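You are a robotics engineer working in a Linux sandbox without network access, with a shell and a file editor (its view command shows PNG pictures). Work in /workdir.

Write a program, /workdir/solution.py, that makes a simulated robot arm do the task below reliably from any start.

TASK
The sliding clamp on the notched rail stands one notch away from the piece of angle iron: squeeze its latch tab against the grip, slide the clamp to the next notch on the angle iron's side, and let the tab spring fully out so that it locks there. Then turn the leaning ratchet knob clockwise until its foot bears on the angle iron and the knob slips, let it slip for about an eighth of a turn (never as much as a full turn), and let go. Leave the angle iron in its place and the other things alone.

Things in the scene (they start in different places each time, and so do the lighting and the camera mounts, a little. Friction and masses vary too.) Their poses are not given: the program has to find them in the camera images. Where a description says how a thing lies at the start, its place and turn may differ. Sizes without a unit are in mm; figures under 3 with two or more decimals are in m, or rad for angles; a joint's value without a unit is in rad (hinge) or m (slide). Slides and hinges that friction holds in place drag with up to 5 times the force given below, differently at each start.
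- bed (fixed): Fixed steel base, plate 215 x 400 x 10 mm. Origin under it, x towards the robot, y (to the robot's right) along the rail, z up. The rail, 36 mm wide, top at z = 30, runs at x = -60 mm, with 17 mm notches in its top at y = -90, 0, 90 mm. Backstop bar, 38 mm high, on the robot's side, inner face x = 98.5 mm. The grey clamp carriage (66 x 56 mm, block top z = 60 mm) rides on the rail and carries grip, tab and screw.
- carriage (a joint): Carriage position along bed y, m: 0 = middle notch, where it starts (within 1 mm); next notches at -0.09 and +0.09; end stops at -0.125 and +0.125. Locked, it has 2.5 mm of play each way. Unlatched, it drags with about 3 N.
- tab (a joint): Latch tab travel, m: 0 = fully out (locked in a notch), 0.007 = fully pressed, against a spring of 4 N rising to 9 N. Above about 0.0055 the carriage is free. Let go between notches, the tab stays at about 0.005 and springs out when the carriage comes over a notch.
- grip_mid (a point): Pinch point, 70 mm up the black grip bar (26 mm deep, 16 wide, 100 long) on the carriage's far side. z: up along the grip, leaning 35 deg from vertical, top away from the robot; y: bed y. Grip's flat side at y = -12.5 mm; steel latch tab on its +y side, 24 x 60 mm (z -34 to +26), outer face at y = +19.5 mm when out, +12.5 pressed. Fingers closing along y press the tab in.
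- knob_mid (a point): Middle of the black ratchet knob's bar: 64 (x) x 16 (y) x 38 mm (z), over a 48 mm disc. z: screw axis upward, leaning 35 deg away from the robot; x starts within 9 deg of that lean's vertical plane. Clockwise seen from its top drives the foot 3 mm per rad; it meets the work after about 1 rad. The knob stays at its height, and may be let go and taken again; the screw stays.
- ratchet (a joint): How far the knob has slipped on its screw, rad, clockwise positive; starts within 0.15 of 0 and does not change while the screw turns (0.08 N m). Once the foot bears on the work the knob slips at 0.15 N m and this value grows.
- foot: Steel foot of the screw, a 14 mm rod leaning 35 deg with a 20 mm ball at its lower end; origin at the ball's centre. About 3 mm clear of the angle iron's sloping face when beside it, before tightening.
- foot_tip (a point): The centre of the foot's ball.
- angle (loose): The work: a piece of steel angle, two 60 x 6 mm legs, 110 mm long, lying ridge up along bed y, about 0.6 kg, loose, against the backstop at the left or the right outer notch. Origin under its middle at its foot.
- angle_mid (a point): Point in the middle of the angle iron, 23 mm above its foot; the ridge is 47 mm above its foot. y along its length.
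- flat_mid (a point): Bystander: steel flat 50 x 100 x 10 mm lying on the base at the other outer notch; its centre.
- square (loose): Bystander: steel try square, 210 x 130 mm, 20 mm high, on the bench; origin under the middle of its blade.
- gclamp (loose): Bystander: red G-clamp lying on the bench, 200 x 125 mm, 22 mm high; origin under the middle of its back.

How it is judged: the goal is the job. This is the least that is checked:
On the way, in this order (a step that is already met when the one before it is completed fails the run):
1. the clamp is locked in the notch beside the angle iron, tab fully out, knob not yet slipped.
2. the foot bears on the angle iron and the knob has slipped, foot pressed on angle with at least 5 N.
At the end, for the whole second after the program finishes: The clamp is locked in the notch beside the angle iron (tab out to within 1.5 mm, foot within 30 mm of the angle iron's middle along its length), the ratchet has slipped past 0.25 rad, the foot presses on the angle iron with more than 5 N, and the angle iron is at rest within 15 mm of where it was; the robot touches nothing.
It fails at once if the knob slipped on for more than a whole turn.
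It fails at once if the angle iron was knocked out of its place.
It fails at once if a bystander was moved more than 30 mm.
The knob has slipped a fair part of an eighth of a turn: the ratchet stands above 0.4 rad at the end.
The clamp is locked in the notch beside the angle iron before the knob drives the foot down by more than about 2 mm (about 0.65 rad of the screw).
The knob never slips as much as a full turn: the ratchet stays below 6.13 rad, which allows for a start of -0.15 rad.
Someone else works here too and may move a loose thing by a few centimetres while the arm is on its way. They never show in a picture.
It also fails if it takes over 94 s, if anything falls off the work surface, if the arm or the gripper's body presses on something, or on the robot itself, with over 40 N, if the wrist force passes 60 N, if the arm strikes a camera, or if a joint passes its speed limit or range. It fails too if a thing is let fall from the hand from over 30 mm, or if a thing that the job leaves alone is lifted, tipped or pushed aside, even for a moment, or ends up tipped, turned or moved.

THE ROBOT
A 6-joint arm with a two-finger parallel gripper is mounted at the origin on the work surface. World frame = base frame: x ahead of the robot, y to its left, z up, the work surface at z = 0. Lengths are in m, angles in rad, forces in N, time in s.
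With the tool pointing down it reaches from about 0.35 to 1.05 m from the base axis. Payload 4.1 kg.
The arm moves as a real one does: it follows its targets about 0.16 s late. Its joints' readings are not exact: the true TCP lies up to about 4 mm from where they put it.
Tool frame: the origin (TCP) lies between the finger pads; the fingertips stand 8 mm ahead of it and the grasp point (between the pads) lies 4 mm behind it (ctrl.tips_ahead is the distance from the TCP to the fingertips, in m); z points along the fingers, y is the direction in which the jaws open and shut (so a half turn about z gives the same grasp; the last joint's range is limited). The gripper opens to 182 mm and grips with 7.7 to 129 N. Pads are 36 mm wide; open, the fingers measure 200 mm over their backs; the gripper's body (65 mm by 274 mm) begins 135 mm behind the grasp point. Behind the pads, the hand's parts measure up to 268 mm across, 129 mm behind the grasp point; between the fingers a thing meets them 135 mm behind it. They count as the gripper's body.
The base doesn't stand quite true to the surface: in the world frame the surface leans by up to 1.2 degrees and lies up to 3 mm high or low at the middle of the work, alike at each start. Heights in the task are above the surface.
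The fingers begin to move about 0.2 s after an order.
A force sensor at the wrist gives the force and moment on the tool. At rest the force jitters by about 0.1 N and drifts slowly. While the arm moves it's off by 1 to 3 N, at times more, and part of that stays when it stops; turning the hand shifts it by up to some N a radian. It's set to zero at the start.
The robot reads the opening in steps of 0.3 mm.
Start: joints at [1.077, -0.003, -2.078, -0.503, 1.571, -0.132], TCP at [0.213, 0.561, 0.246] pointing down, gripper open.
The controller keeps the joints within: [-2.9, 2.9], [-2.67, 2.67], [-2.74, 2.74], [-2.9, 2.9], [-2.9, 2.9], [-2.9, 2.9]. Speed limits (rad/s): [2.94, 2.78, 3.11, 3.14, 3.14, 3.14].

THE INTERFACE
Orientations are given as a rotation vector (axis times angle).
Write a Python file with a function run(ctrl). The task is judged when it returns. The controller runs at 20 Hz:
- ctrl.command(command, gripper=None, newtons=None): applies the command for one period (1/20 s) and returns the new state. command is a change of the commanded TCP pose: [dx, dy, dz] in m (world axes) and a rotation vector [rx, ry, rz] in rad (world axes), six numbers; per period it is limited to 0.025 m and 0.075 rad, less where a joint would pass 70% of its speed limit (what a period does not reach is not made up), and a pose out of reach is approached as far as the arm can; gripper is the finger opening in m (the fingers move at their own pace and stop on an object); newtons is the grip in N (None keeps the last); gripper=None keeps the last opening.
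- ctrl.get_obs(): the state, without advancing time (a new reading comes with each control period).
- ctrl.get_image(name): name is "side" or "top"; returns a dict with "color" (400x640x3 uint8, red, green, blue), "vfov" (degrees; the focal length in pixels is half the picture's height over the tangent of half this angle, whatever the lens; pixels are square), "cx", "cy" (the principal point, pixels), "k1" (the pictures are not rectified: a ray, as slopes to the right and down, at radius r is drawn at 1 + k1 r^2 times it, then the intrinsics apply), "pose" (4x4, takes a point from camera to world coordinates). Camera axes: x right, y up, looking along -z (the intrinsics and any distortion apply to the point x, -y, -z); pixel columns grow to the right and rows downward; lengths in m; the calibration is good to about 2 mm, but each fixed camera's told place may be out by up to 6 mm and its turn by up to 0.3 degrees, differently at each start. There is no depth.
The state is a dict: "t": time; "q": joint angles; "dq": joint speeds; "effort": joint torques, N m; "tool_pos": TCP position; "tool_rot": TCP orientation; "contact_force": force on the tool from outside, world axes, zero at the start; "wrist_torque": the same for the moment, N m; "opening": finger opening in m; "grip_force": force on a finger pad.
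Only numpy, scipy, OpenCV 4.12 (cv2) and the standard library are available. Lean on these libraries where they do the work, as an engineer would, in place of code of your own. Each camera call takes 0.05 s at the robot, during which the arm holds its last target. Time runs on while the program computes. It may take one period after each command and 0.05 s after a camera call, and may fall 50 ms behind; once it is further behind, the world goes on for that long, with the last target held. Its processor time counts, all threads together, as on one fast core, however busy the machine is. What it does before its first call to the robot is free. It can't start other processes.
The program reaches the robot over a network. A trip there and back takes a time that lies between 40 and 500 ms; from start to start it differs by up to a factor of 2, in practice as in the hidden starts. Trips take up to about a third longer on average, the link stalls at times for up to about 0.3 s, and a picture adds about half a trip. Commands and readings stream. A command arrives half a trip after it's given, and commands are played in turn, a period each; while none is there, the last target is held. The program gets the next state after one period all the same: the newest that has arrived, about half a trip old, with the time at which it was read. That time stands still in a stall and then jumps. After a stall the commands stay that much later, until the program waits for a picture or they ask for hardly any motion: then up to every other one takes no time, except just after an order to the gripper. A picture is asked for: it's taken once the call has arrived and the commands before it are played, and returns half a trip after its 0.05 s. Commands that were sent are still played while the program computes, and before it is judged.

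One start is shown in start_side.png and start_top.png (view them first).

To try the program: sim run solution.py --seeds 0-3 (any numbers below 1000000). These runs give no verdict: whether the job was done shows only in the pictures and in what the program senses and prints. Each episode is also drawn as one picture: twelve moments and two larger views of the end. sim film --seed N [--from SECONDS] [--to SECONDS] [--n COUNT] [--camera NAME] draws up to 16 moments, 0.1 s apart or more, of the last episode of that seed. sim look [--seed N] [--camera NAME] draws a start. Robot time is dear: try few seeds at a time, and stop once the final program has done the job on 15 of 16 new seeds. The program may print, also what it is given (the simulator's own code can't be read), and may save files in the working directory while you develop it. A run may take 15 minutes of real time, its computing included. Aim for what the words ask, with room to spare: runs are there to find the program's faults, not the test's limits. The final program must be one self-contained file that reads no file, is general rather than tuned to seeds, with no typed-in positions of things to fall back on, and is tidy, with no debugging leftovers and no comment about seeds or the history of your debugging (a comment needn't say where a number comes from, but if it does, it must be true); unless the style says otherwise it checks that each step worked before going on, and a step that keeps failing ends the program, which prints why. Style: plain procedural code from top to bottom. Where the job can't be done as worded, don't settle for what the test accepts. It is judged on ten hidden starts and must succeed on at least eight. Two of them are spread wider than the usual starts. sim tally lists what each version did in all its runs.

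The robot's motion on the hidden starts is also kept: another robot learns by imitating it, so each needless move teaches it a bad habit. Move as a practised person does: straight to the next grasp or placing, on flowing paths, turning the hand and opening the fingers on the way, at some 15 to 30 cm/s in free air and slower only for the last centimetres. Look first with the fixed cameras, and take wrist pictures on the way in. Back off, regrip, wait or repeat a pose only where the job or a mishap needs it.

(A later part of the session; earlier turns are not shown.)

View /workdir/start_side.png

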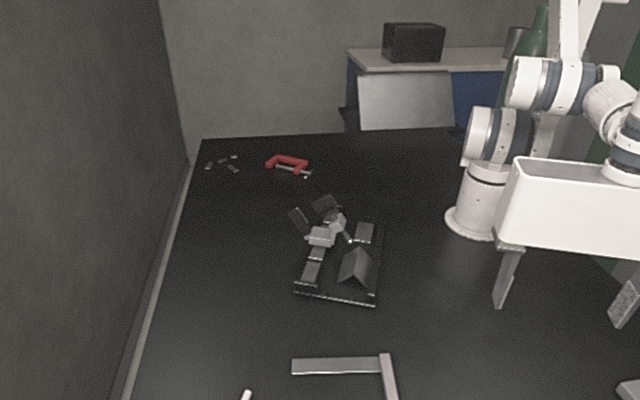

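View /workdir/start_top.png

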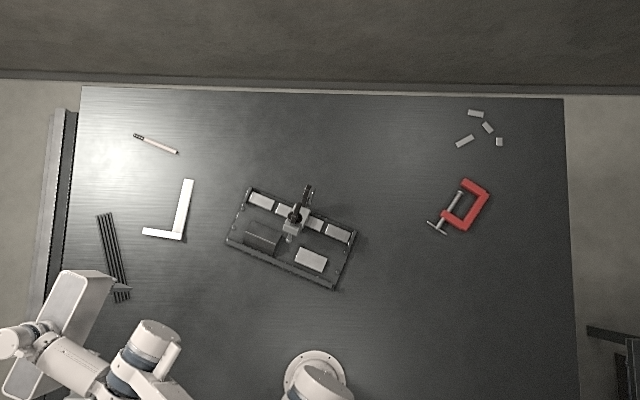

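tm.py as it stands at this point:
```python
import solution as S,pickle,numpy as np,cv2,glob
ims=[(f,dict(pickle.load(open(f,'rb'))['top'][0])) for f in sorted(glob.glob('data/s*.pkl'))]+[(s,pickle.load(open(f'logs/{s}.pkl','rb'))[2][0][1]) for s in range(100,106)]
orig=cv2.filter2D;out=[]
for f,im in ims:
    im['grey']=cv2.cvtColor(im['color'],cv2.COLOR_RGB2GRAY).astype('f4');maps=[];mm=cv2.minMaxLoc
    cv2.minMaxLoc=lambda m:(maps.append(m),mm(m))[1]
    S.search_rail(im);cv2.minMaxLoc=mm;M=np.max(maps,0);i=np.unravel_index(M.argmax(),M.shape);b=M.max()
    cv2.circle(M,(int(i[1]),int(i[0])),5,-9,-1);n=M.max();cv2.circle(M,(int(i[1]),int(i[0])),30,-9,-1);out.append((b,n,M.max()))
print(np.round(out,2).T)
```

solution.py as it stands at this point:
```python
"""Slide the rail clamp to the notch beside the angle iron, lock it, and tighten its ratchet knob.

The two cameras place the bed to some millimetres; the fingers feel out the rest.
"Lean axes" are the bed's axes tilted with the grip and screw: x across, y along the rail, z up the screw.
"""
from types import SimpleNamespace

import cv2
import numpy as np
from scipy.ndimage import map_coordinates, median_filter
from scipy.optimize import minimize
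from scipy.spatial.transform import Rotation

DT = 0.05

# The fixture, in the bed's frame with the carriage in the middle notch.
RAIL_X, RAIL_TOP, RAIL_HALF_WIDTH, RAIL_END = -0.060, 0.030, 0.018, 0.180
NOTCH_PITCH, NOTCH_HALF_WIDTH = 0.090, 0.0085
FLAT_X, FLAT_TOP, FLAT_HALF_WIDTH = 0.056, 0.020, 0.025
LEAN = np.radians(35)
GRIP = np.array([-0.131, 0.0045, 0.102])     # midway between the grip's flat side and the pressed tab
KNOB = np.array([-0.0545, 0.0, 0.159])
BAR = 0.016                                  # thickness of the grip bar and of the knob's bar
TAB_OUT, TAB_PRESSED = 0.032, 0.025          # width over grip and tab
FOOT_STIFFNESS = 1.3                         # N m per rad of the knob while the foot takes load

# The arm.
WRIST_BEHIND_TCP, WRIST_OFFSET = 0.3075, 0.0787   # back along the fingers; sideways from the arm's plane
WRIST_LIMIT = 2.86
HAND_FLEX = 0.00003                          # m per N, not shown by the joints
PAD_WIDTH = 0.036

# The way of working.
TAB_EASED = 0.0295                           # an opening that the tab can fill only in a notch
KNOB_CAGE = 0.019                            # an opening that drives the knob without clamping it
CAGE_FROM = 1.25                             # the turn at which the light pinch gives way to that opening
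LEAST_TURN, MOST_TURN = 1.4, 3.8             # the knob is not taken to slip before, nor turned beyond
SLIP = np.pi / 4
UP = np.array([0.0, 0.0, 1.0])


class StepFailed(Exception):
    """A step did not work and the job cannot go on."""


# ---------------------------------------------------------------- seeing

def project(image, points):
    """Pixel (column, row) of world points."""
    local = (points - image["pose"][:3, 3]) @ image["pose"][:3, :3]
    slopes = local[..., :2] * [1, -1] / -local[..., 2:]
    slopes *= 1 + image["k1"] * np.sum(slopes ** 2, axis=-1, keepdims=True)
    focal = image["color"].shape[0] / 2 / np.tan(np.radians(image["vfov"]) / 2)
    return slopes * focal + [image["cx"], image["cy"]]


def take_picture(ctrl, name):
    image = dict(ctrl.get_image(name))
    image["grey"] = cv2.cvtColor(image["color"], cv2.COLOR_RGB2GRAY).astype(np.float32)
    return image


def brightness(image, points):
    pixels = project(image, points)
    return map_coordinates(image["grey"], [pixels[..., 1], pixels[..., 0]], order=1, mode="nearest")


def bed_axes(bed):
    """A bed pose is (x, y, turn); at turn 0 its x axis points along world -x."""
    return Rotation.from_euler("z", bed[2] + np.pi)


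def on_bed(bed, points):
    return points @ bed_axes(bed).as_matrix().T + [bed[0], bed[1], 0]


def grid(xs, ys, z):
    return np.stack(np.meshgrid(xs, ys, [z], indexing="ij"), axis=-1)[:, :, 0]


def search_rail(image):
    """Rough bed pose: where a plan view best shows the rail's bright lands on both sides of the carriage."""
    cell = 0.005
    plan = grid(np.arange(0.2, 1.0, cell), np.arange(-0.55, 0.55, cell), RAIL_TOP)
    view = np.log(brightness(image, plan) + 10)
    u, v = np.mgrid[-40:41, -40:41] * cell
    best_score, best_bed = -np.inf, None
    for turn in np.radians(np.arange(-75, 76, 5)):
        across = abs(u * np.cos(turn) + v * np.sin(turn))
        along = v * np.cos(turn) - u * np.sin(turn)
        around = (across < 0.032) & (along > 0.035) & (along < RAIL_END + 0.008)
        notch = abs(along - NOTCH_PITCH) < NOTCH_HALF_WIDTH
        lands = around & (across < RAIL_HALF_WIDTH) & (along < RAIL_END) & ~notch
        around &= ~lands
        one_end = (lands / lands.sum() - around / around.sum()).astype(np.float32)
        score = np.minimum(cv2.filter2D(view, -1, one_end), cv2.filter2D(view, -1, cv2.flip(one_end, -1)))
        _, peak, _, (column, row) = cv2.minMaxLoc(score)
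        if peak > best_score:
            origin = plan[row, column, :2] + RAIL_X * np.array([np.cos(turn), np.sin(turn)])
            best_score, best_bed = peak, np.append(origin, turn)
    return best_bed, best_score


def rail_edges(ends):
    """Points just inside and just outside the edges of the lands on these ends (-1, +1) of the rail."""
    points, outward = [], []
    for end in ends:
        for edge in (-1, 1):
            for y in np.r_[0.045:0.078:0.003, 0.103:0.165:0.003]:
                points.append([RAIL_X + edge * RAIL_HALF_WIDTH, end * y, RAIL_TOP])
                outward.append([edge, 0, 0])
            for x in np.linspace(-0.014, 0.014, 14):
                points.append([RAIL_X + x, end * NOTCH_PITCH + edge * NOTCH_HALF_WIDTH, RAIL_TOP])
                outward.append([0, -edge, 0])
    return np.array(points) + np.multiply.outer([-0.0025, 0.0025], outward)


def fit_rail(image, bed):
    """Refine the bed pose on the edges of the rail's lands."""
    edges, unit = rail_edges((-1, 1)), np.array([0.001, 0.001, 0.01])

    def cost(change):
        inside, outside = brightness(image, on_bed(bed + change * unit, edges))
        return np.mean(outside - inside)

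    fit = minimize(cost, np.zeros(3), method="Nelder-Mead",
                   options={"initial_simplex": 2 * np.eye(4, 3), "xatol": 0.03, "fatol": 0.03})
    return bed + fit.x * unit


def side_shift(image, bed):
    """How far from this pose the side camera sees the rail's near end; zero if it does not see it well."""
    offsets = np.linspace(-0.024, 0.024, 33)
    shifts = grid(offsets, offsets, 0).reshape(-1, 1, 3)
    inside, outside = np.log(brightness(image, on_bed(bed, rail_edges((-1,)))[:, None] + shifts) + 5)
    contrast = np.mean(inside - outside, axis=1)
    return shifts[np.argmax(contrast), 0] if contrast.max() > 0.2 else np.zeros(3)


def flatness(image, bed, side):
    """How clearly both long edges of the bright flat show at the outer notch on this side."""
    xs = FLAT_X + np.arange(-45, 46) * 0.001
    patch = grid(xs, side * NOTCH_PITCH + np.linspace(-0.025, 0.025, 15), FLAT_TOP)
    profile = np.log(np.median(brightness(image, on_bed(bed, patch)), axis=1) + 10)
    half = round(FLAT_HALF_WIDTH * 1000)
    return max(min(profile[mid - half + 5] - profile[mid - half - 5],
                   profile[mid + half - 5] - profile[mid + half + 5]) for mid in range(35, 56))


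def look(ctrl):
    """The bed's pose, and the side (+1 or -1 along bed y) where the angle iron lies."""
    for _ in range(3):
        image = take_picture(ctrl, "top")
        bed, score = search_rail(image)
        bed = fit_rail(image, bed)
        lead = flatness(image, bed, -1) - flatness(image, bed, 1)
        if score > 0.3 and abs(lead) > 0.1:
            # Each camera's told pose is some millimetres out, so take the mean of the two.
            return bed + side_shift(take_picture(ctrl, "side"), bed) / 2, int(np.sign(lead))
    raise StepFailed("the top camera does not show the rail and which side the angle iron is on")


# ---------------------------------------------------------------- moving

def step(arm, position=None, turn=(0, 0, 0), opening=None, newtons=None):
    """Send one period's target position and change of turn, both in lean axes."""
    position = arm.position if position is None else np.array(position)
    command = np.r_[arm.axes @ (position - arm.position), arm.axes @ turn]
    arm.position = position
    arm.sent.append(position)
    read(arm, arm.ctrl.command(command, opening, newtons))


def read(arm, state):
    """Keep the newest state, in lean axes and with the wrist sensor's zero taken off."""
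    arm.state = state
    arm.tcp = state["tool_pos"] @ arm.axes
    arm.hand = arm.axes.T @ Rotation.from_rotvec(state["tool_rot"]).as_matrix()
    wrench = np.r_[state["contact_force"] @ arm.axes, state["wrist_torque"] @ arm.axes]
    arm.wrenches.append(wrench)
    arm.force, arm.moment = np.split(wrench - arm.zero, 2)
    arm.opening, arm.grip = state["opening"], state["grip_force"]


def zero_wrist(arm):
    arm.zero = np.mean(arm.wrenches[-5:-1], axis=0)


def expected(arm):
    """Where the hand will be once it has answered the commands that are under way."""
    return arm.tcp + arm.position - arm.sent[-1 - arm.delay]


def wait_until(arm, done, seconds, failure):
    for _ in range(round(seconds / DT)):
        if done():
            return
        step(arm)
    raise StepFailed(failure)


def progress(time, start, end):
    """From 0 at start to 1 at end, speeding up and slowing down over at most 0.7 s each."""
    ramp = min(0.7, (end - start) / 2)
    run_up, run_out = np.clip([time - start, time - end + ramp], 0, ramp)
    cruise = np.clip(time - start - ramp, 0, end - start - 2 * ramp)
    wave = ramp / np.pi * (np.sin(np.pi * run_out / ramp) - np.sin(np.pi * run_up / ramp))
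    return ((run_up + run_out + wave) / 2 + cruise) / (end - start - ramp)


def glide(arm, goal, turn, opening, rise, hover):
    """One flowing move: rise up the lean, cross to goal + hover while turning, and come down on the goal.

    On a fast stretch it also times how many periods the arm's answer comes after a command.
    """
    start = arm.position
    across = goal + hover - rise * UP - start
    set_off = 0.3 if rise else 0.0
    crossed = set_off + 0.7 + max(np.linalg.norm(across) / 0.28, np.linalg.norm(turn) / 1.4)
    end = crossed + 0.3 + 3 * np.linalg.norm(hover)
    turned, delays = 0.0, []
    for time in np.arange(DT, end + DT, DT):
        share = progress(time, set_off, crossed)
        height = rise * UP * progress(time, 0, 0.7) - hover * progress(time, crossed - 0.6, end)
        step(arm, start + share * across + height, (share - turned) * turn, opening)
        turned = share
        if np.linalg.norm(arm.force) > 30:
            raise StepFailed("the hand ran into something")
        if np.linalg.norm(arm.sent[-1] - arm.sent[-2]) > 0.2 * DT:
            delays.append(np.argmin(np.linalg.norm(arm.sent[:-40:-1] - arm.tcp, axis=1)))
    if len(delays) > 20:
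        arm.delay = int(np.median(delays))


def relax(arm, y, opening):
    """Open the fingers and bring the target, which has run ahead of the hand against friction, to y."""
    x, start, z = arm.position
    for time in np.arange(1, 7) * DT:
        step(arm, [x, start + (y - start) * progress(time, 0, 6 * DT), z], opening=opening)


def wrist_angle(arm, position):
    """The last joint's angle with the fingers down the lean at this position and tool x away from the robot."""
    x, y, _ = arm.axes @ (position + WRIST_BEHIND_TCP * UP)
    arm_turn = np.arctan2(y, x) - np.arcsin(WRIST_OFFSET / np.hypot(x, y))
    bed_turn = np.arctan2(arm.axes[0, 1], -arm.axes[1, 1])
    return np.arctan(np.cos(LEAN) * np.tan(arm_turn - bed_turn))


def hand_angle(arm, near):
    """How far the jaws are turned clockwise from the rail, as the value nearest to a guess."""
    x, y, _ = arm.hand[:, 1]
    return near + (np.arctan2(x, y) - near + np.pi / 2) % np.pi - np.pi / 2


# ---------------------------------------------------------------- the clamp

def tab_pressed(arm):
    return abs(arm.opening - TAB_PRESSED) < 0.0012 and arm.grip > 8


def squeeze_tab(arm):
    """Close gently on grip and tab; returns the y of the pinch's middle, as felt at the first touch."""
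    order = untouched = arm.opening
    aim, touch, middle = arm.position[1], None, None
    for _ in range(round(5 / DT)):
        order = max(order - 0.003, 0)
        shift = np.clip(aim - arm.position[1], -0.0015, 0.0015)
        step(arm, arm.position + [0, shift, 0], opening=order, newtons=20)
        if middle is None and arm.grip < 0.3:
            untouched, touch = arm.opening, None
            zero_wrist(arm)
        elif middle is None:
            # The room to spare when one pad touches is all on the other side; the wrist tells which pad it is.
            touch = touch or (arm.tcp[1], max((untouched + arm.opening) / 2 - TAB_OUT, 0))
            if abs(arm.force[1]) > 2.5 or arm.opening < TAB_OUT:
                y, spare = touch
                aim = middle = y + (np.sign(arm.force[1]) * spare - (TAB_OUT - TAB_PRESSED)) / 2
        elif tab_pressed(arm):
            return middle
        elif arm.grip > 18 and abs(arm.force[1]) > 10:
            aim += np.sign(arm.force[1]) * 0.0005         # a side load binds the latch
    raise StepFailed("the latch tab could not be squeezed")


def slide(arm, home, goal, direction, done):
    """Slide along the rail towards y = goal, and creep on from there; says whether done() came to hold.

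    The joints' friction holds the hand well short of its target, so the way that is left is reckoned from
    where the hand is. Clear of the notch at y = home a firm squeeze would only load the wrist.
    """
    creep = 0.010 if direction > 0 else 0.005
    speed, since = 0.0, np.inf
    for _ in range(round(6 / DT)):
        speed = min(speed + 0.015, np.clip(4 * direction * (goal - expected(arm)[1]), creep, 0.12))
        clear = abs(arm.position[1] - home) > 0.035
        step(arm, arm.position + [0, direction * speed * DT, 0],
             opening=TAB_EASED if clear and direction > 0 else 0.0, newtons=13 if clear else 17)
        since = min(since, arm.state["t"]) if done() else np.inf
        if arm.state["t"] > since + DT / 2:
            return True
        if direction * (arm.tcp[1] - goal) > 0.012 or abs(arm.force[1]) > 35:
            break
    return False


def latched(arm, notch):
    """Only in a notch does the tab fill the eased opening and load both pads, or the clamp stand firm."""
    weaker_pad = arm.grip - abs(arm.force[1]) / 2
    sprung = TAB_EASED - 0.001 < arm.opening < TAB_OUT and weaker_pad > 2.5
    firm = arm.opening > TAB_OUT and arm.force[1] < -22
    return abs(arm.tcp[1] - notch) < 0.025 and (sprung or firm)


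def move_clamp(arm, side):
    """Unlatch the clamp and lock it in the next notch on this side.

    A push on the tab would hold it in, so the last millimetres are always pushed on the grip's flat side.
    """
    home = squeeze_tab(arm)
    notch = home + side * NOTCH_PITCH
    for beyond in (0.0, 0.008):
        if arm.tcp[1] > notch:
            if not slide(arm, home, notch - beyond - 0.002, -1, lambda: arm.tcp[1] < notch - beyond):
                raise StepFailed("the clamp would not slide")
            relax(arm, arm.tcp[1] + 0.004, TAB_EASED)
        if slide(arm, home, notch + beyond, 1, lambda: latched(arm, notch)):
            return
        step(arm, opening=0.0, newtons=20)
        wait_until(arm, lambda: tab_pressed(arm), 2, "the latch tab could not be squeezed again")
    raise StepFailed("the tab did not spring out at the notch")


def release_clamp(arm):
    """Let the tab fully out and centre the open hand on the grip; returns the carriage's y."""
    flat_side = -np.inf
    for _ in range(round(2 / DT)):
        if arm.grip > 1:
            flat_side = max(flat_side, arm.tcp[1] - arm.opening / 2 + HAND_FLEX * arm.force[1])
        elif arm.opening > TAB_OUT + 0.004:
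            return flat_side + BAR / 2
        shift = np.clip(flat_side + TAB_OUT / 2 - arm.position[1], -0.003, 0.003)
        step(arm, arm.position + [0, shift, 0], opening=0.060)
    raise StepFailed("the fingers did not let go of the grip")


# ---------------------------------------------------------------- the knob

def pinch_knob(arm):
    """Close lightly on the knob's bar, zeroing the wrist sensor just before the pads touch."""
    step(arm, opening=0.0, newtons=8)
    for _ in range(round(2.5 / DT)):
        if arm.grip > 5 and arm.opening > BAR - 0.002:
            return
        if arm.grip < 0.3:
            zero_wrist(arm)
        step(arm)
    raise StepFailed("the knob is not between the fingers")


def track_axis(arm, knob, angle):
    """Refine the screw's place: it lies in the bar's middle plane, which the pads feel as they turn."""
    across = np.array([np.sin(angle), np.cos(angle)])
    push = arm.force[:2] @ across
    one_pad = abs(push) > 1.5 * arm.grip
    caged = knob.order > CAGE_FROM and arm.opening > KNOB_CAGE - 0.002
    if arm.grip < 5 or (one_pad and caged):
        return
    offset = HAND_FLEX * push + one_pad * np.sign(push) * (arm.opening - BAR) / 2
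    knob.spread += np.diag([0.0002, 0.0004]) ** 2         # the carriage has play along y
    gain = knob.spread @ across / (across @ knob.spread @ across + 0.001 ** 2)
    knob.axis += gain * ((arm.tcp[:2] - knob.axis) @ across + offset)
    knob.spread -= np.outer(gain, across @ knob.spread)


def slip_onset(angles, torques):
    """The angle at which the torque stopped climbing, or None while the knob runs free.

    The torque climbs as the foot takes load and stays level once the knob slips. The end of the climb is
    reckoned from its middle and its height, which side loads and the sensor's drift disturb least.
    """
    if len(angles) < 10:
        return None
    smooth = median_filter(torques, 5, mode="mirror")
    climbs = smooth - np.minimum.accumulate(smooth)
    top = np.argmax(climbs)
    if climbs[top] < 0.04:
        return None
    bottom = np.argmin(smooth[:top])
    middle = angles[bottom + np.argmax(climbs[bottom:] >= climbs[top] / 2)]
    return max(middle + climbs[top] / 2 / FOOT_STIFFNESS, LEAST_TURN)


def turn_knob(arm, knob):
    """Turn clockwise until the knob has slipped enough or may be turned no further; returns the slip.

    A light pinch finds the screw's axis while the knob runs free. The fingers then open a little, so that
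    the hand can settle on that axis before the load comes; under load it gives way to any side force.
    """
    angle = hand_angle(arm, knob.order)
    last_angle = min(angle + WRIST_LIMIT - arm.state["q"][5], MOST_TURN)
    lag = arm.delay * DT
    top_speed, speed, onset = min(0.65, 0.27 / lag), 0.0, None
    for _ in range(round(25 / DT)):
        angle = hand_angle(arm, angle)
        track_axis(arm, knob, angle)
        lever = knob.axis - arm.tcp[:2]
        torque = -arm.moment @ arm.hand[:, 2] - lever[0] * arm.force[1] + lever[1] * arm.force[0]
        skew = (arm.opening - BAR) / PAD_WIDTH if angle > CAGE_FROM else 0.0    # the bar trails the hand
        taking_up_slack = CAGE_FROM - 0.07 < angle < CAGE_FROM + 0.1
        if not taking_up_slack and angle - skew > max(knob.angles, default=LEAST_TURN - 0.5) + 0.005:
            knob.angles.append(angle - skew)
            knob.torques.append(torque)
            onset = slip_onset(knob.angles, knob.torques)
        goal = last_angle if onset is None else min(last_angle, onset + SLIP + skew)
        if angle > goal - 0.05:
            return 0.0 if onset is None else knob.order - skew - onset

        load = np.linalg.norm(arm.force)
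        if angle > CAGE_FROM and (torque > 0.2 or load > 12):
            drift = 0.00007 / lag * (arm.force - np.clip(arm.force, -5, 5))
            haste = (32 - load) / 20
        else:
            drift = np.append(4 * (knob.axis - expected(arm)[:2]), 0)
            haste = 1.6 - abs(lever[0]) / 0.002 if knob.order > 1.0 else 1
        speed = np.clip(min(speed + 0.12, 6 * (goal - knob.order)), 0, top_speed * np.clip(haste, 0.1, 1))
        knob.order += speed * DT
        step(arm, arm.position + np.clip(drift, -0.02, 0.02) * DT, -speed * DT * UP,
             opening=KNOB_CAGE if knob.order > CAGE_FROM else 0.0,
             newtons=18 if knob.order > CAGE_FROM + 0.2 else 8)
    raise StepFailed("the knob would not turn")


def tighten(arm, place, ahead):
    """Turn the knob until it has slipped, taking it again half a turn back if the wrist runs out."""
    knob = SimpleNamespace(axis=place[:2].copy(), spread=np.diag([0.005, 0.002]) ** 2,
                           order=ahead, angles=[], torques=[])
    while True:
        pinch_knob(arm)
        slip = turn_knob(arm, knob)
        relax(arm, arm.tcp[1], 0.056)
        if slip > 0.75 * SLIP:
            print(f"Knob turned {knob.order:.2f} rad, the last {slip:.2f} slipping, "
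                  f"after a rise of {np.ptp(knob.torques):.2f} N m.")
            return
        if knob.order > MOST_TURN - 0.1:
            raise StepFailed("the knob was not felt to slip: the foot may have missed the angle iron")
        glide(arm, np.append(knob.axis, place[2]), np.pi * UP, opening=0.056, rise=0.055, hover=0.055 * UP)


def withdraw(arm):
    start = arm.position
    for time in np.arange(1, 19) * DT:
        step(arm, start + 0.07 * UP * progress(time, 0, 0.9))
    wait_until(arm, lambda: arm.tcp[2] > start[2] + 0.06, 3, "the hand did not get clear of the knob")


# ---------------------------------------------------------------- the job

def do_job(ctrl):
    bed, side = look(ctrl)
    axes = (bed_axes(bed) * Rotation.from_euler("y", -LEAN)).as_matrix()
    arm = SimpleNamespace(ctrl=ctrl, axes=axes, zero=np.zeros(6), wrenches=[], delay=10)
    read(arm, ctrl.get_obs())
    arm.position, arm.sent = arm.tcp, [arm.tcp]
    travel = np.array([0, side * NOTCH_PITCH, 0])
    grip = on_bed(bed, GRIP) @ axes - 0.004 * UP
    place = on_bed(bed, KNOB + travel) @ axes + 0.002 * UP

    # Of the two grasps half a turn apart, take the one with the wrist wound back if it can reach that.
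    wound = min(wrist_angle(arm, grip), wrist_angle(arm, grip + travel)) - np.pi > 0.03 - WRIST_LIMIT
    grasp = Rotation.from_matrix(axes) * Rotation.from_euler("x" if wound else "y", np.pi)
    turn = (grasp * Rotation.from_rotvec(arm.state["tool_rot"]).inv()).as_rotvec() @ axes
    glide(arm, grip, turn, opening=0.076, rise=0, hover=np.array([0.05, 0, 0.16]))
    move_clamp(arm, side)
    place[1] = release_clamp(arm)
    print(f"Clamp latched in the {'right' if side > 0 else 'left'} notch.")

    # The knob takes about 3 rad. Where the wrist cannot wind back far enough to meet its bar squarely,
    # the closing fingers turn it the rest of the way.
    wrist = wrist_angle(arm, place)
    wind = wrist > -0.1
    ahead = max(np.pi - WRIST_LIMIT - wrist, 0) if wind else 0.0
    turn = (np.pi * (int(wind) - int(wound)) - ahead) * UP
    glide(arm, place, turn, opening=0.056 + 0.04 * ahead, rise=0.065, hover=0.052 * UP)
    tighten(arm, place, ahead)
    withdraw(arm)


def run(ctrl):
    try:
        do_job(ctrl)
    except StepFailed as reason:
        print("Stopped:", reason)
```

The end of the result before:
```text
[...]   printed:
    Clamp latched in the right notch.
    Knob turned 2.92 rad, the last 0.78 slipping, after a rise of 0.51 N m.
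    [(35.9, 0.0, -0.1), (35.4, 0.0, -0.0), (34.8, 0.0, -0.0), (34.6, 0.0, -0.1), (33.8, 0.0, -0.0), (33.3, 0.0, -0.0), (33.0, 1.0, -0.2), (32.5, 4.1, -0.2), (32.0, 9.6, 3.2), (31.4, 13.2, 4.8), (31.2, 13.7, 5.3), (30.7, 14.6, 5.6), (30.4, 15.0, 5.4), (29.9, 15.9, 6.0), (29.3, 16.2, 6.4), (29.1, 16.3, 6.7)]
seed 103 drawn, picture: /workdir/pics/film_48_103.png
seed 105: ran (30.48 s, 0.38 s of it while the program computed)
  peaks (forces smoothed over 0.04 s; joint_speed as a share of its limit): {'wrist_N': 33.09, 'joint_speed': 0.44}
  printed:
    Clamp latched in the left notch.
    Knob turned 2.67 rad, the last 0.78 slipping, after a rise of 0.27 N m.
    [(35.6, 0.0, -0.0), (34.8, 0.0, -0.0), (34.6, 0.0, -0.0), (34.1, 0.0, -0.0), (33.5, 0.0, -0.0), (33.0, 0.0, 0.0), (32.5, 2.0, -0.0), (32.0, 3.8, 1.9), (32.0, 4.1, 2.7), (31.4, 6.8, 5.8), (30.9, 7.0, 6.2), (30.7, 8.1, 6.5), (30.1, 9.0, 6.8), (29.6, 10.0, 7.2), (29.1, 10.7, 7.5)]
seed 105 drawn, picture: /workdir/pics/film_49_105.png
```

```bash
cd /workdir; sed -i 's/out.append((b,n,M.max()))/j=np.unravel_index(M.argmax(),M.shape);out.append((b,n,M.max(),.2+j[0]*.005,-.55+j[1]*.005))/' tm.py; python3 tm.py
```

```text
[[ 0.67  0.58  0.6   0.77  0.87  0.5   0.93  0.7   0.69  0.57  0.77  0.54
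   0.65  0.64  0.8   0.79  0.68  0.75  0.98  0.78  0.62  0.72  0.73  0.76
   0.7   0.75]
 [ 0.46  0.3   0.24  0.38  0.48  0.41  0.55  0.39  0.34  0.27  0.49  0.36
   0.52  0.37  0.39  0.48  0.38  0.41  0.57  0.52  0.3   0.44  0.39  0.43
   0.28  0.33]
 [ 0.46  0.24  0.23  0.31  0.29  0.41  0.29  0.27  0.34  0.22  0.18  0.36
   0.52  0.37  0.26  0.3   0.27  0.31  0.29  0.52  0.17  0.44  0.23  0.43
   0.16  0.33]
 [ 1.    0.57  0.99  0.4   0.99  1.    1.    1.    0.98  0.98  0.52  1.
   1.    1.    0.99  0.52  0.64  1.    1.    1.    0.99  1.    1.    1.
   0.51  1.  ]
 [ 0.54  0.44  0.54  0.54 -0.55 -0.26 -0.18 -0.44 -0.38  0.54 -0.26 -0.03
   0.28  0.28  0.13  0.48  0.43  0.54  0.54  0.01  0.54  0.54  0.54  0.12
   0.39  0.52]]
```

```bash
cd /workdir; python3 - <<'E'
s=open('solution.py').read()
def rep(a,b):
    global s
    assert s.count(a)==1,(a,s.count(a))
    s=s.replace(a,b)
rep("np.arange(-75, 76, 5)","np.arange(-72, 73, 4)")
rep("    u, v = np.mgrid","    reachable = np.uint8(abs(np.hypot(plan[..., 0], plan[..., 1]) - 0.6) < 0.25)\n    u, v = np.mgrid")
rep("cv2.minMaxLoc(score)","cv2.minMaxLoc(score, reachable)")
open('solution.py','w').write(s)
E
sed -i 's/lambda m:(maps.append(m),mm(m))/lambda m,k:(maps.append(m*k),mm(m,k))/' tm.py; python3 tm.py | head -6; md5sum solution.py; sim run solution.py --seeds 200-207
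```

```text
[[ 0.83  0.7   0.64  0.77  0.97  0.59  0.77  0.78  0.82  0.64  0.76  0.59
   0.67  0.81  0.73  0.84  0.57  0.71  0.97  1.01  0.66  0.88  0.69  0.83
   0.66  0.65]
 [ 0.41  0.38  0.33  0.38  0.52  0.33  0.45  0.44  0.51  0.27  0.47  0.3
   0.37  0.45  0.36  0.49  0.29  0.44  0.51  0.5   0.3   0.5   0.36  0.44
   0.29  0.32]
9baec30bc6c1a0aaed7346eb7e480a65  solution.py
seed 200: ran (21.54 s, 0.47 s of it while the program computed)
  peaks (forces smoothed over 0.04 s; joint_speed as a share of its limit): {'wrist_N': 23.06, 'joint_speed': 0.3}
  printed:
    Clamp latched in the right notch.
    Knob turned 2.51 rad, the last 0.78 slipping, after a rise of 0.18 N m.
seed 201: ran (20.53 s, 0.45 s of it while the program computed)
  peaks (forces smoothed over 0.04 s; joint_speed as a share of its limit): {'wrist_N': 35.04, 'joint_speed': 0.44}
  printed:
    Clamp latched in the right notch.
    Knob turned 2.47 rad, the last 0.78 slipping, after a rise of 0.27 N m.
seed 202: ran (22.84 s, 0.45 s of it while the program computed)
  peaks (forces smoothed over 0.04 s; joint_speed as a share of its limit): {'wrist_N': 30.7, 'joint_speed': 0.44}
  printed:
    Clamp latched in the left notch.
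    Knob turned 2.74 rad, the last 0.79 slipping, after a rise of 0.37 N m.
seed 203: ran (18.98 s, 0.47 s of it while the program computed)
  peaks (forces smoothed over 0.04 s; joint_speed as a share of its limit): {'wrist_N': 34.42, 'joint_speed': 0.24}
  printed:
    Clamp latched in the right notch.
    Knob turned 2.79 rad, the last 0.78 slipping, after a rise of 0.42 N m.
seed 204: ran (21.06 s, 0.47 s of it while the program computed)
  peaks (forces smoothed over 0.04 s; joint_speed as a share of its limit): {'wrist_N': 31.88, 'joint_speed': 0.28}
  printed:
    Clamp latched in the right notch.
    Knob turned 2.92 rad, the last 0.78 slipping, after a rise of 0.58 N m.
seed 205: ran (21.99 s, 0.45 s of it while the program computed)
  peaks (forces smoothed over 0.04 s; joint_speed as a share of its limit): {'wrist_N': 35.6, 'joint_speed': 0.25}
  printed:
    Clamp latched in the right notch.
    Knob turned 2.50 rad, the last 0.78 slipping, after a rise of 0.23 N m.
seed 206: ran (20.69 s, 0.45 s of it while the program computed)
  peaks (forces smoothed over 0.04 s; joint_speed as a share of its limit): {'wrist_N': 33.36, 'joint_speed': 0.24}
  printed:
    Clamp latched in the left notch.
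    Knob turned 2.77 rad, the last 0.78 slipping, after a rise of 0.55 N m.
seed 207: ran (22.17 s, 0.48 s of it while the program computed)
  peaks (forces smoothed over 0.04 s; joint_speed as a share of its limit): {'wrist_N': 29.78, 'joint_speed': 0.44}
  printed:
    Clamp latched in the left notch.
    Knob turned 2.62 rad, the last 0.78 slipping, after a rise of 0.30 N m.
seed 200 drawn, picture: /workdir/pics/film_57_200.png
seed 201 drawn, picture: /workdir/pics/film_57_201.png
seed 202 drawn, picture: /workdir/pics/film_57_202.png
seed 203 drawn, picture: /workdir/pics/film_57_203.png
seed 204 drawn, picture: /workdir/pics/film_57_204.png
seed 205 drawn, picture: /workdir/pics/film_57_205.png
seed 206 drawn, picture: /workdir/pics/film_57_206.png
seed 207 drawn, picture: /workdir/pics/film_57_207.png
8 run
```

```bash
cd /workdir; sim run solution.py --seeds 208-215 | grep -v drawn; python3 - <<'E'
import cv2,glob,numpy as np
for name,rng in (('z.png',range(200,208)),('z2.png',range(208,216))):
    t=[]
    for s in rng:
        im=cv2.imread(sorted(glob.glob(f'pics/film_*_{s}.png'))[-1]);e=im[675:]
        a=cv2.resize(e[100:320,170:450],None,fx=1.7,fy=1.7);b=cv2.resize(e[130:350,770:1050],None,fx=1.7,fy=1.7)
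        o=(255*(np.hstack([a,b])/255.)**.7).astype('u1');cv2.putText(o,str(s),(5,25),0,.8,(0,255,255),2);t.append(o)
    cv2.imwrite(name,np.vstack([np.hstack(t[i:i+2]) for i in range(0,8,2)]))
E
```

View /workdir/z.png

View /workdir/z2.png

```text
seed 208: ran (24.14 s, 0.44 s of it while the program computed)
  peaks (forces smoothed over 0.04 s; joint_speed as a share of its limit): {'wrist_N': 31.38, 'joint_speed': 0.44}
  printed:
    Clamp latched in the left notch.
    Knob turned 2.69 rad, the last 0.78 slipping, after a rise of 0.31 N m.
seed 209: ran (23.22 s, 0.43 s of it while the program computed)
  peaks (forces smoothed over 0.04 s; joint_speed as a share of its limit): {'wrist_N': 31.38, 'joint_speed': 0.44}
  printed:
    Clamp latched in the left notch.
    Knob turned 2.73 rad, the last 0.78 slipping, after a rise of 0.49 N m.
seed 210: ran (21.13 s, 0.49 s of it while the program computed)
  peaks (forces smoothed over 0.04 s; joint_speed as a share of its limit): {'wrist_N': 42.99, 'joint_speed': 0.45}
  printed:
    Clamp latched in the left notch.
    Knob turned 2.86 rad, the last 0.78 slipping, after a rise of 0.69 N m.
seed 211: ran (22.52 s, 0.49 s of it while the program computed)
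  peaks (forces smoothed over 0.04 s; joint_speed as a share of its limit): {'wrist_N': 31.04, 'joint_speed': 0.27}
  printed:
    Clamp latched in the right notch.
    Knob turned 2.49 rad, the last 0.78 slipping, after a rise of 0.20 N m.
seed 212: ran (24.72 s, 0.46 s of it while the program computed)
  peaks (forces smoothed over 0.04 s; joint_speed as a share of its limit): {'wrist_N': 29.2, 'joint_speed': 0.44}
  printed:
    Clamp latched in the left notch.
    Knob turned 2.85 rad, the last 0.78 slipping, after a rise of 0.58 N m.
seed 213: ran (21.24 s, 0.47 s of it while the program computed)
  peaks (forces smoothed over 0.04 s; joint_speed as a share of its limit): {'wrist_N': 36.66, 'joint_speed': 0.44}
  printed:
    Clamp latched in the right notch.
    Knob turned 2.69 rad, the last 0.78 slipping, after a rise of 0.52 N m.
seed 214: ran (20.07 s, 0.47 s of it while the program computed)
  peaks (forces smoothed over 0.04 s; joint_speed as a share of its limit): {'wrist_N': 31.46, 'joint_speed': 0.27}
  printed:
    Clamp latched in the left notch.
    Knob turned 2.70 rad, the last 0.78 slipping, after a rise of 0.38 N m.
seed 215: ran (21.53 s, 0.47 s of it while the program computed)
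  peaks (forces smoothed over 0.04 s; joint_speed as a share of its limit): {'wrist_N': 34.91, 'joint_speed': 0.26}
  printed:
    Clamp latched in the right notch.
    Knob turned 2.45 rad, the last 0.79 slipping, after a rise of 0.15 N m.
8 run
```

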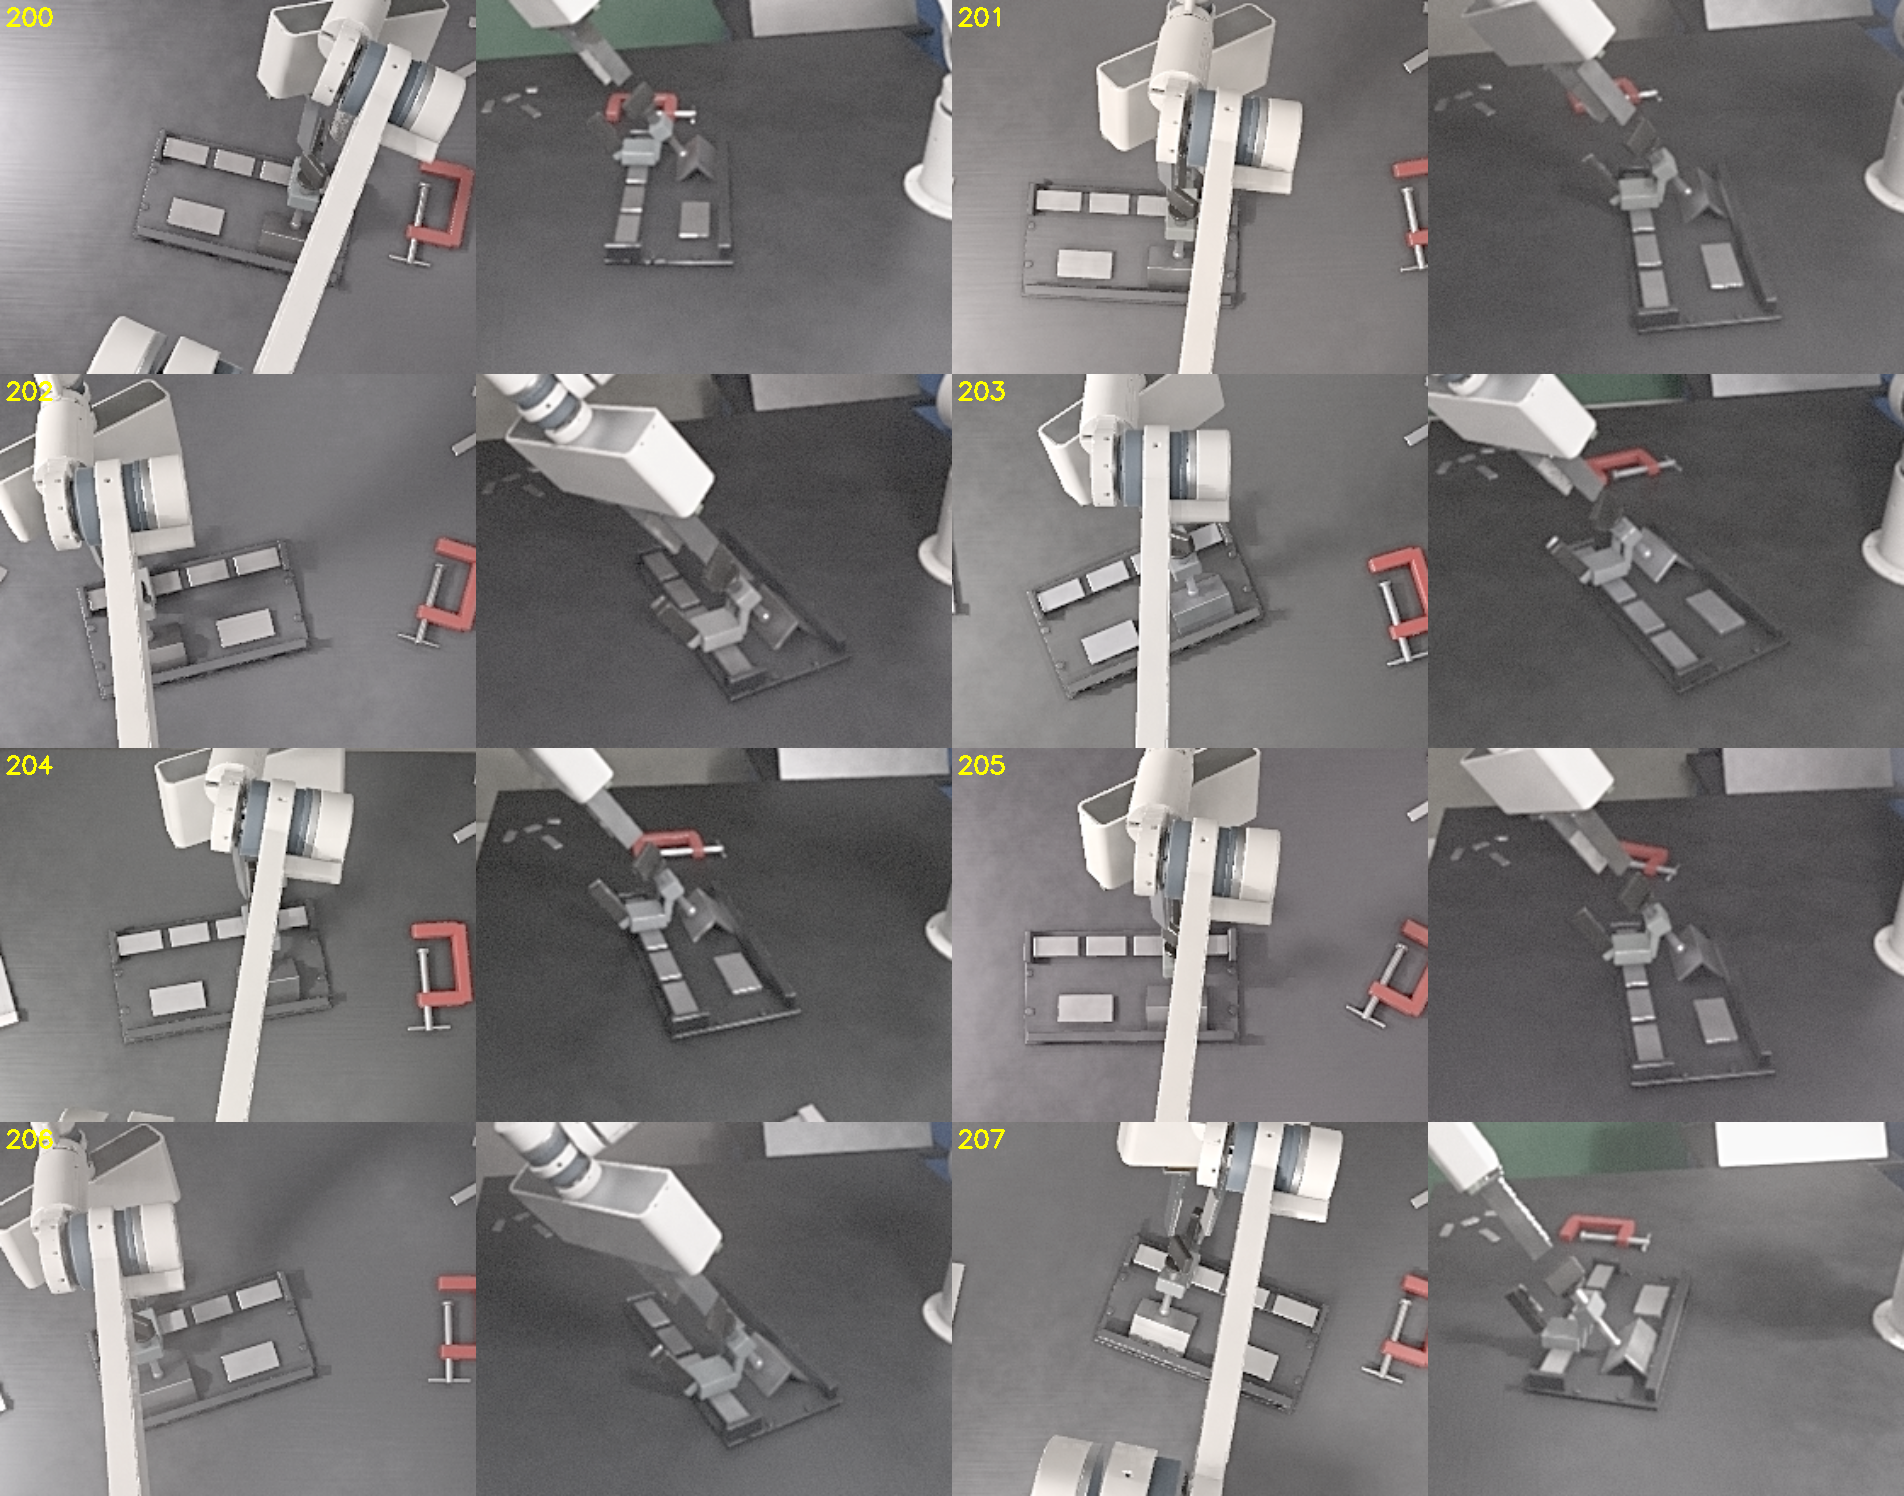

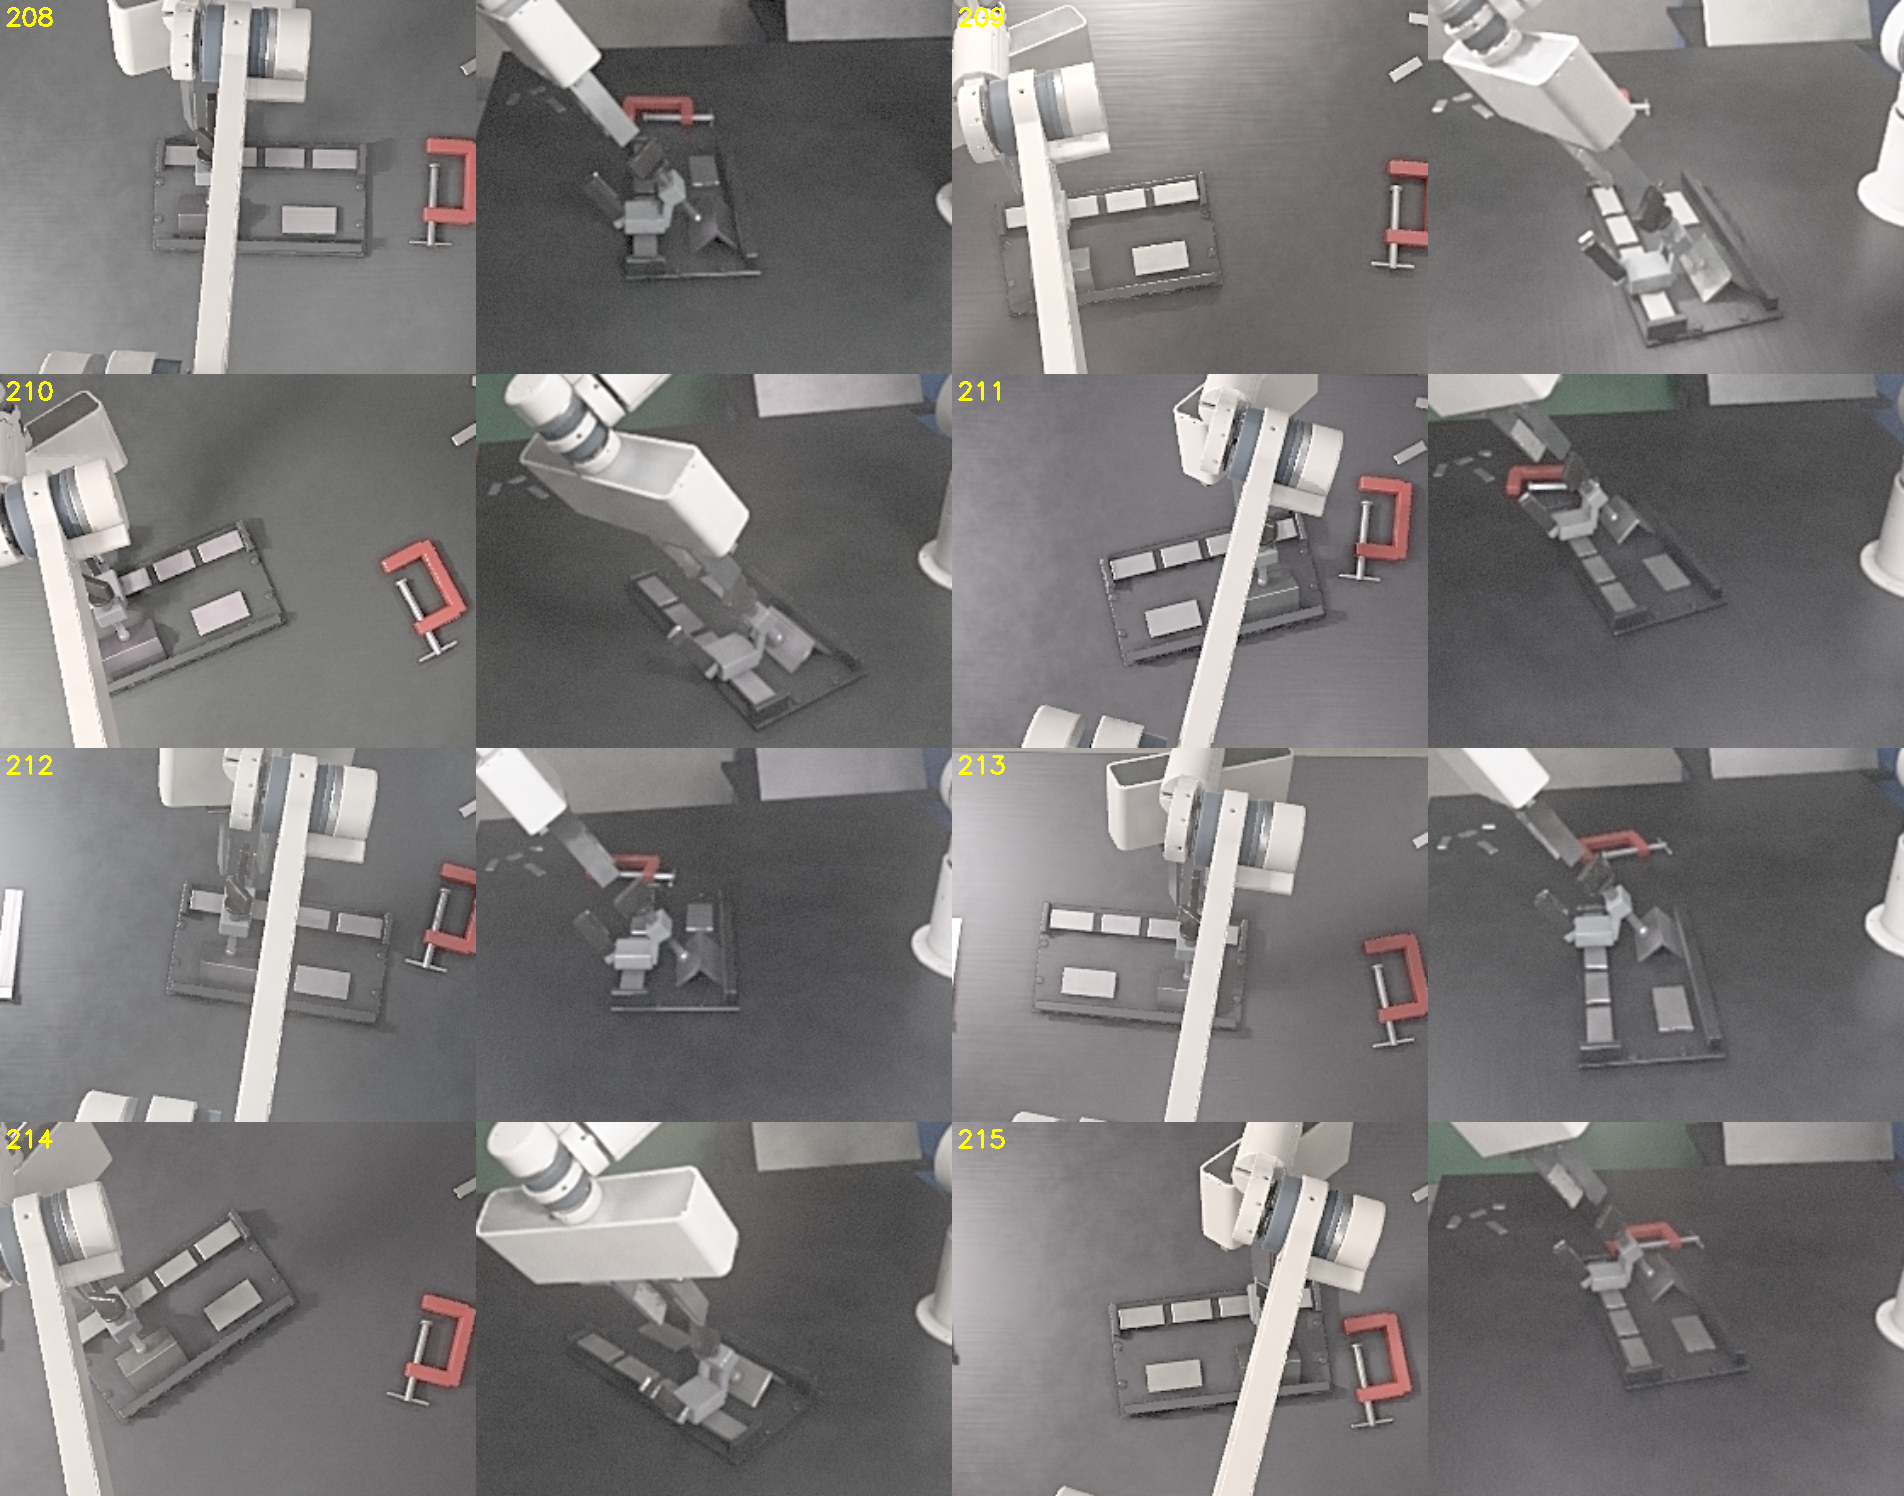

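```bash
cd /workdir; md5sum solution.py; sim tally | tail -22; grep -nE "seed|open\(|pickle|dbg|REV" solution.py
```

```text
9baec30bc6c1a0aaed7346eb7e480a65  solution.py
versions 1-2: 20 runs
version 3, exp1.py: 1 runs, on seeds 0; peak wrist force 32 N, highest fall 0 mm, largest shift of a thing to be left alone 1 mm
version 4, dev.py: 2 runs, on seeds 0,5; peak wrist force 20 N, highest fall 0 mm, largest shift of a thing to be left alone 0 mm
version 5, dev.py: 2 runs, on seeds 0,5; peak wrist force 46 N, highest fall 0 mm, largest shift of a thing to be left alone 1 mm
version 6, dev.py: 3 runs, on seeds 0,5,11; peak wrist force 60 N, highest fall 0 mm, largest shift of a thing to be left alone 1 mm
version 7, dev.py: 4 runs, on seeds 5,11,13,17; peak wrist force 41 N, highest fall 0 mm, largest shift of a thing to be left alone 1 mm
version 8, dev.py: 6 runs, on seeds 1-2,8-9,11,17; peak wrist force 39 N, highest fall 0 mm, largest shift of a thing to be left alone 1 mm
version 9, dev.py: 6 runs, on seeds 100-105; peak wrist force 36 N, highest fall 0 mm, largest shift of a thing to be left alone 1 mm
version 10, dev.py: 1 runs, on seeds 100; peak wrist force 40 N, highest fall 0 mm, largest shift of a thing to be left alone 1 mm
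version 11, dev.py: 1 runs, on seeds 102; peak wrist force 32 N, highest fall 0 mm, largest shift of a thing to be left alone 1 mm
version 12, dev.py: 1 runs, on seeds 101; peak wrist force 33 N, highest fall 0 mm, largest shift of a thing to be left alone 1 mm
version 13, dev.py: 2 runs, on seeds 103,105; peak wrist force 33 N, highest fall 0 mm, largest shift of a thing to be left alone 1 mm
version 14, solution.py as it stands: 16 runs, on seeds 200-215; peak wrist force 43 N, highest fall 0 mm, largest shift of a thing to be left alone 1 mm
```

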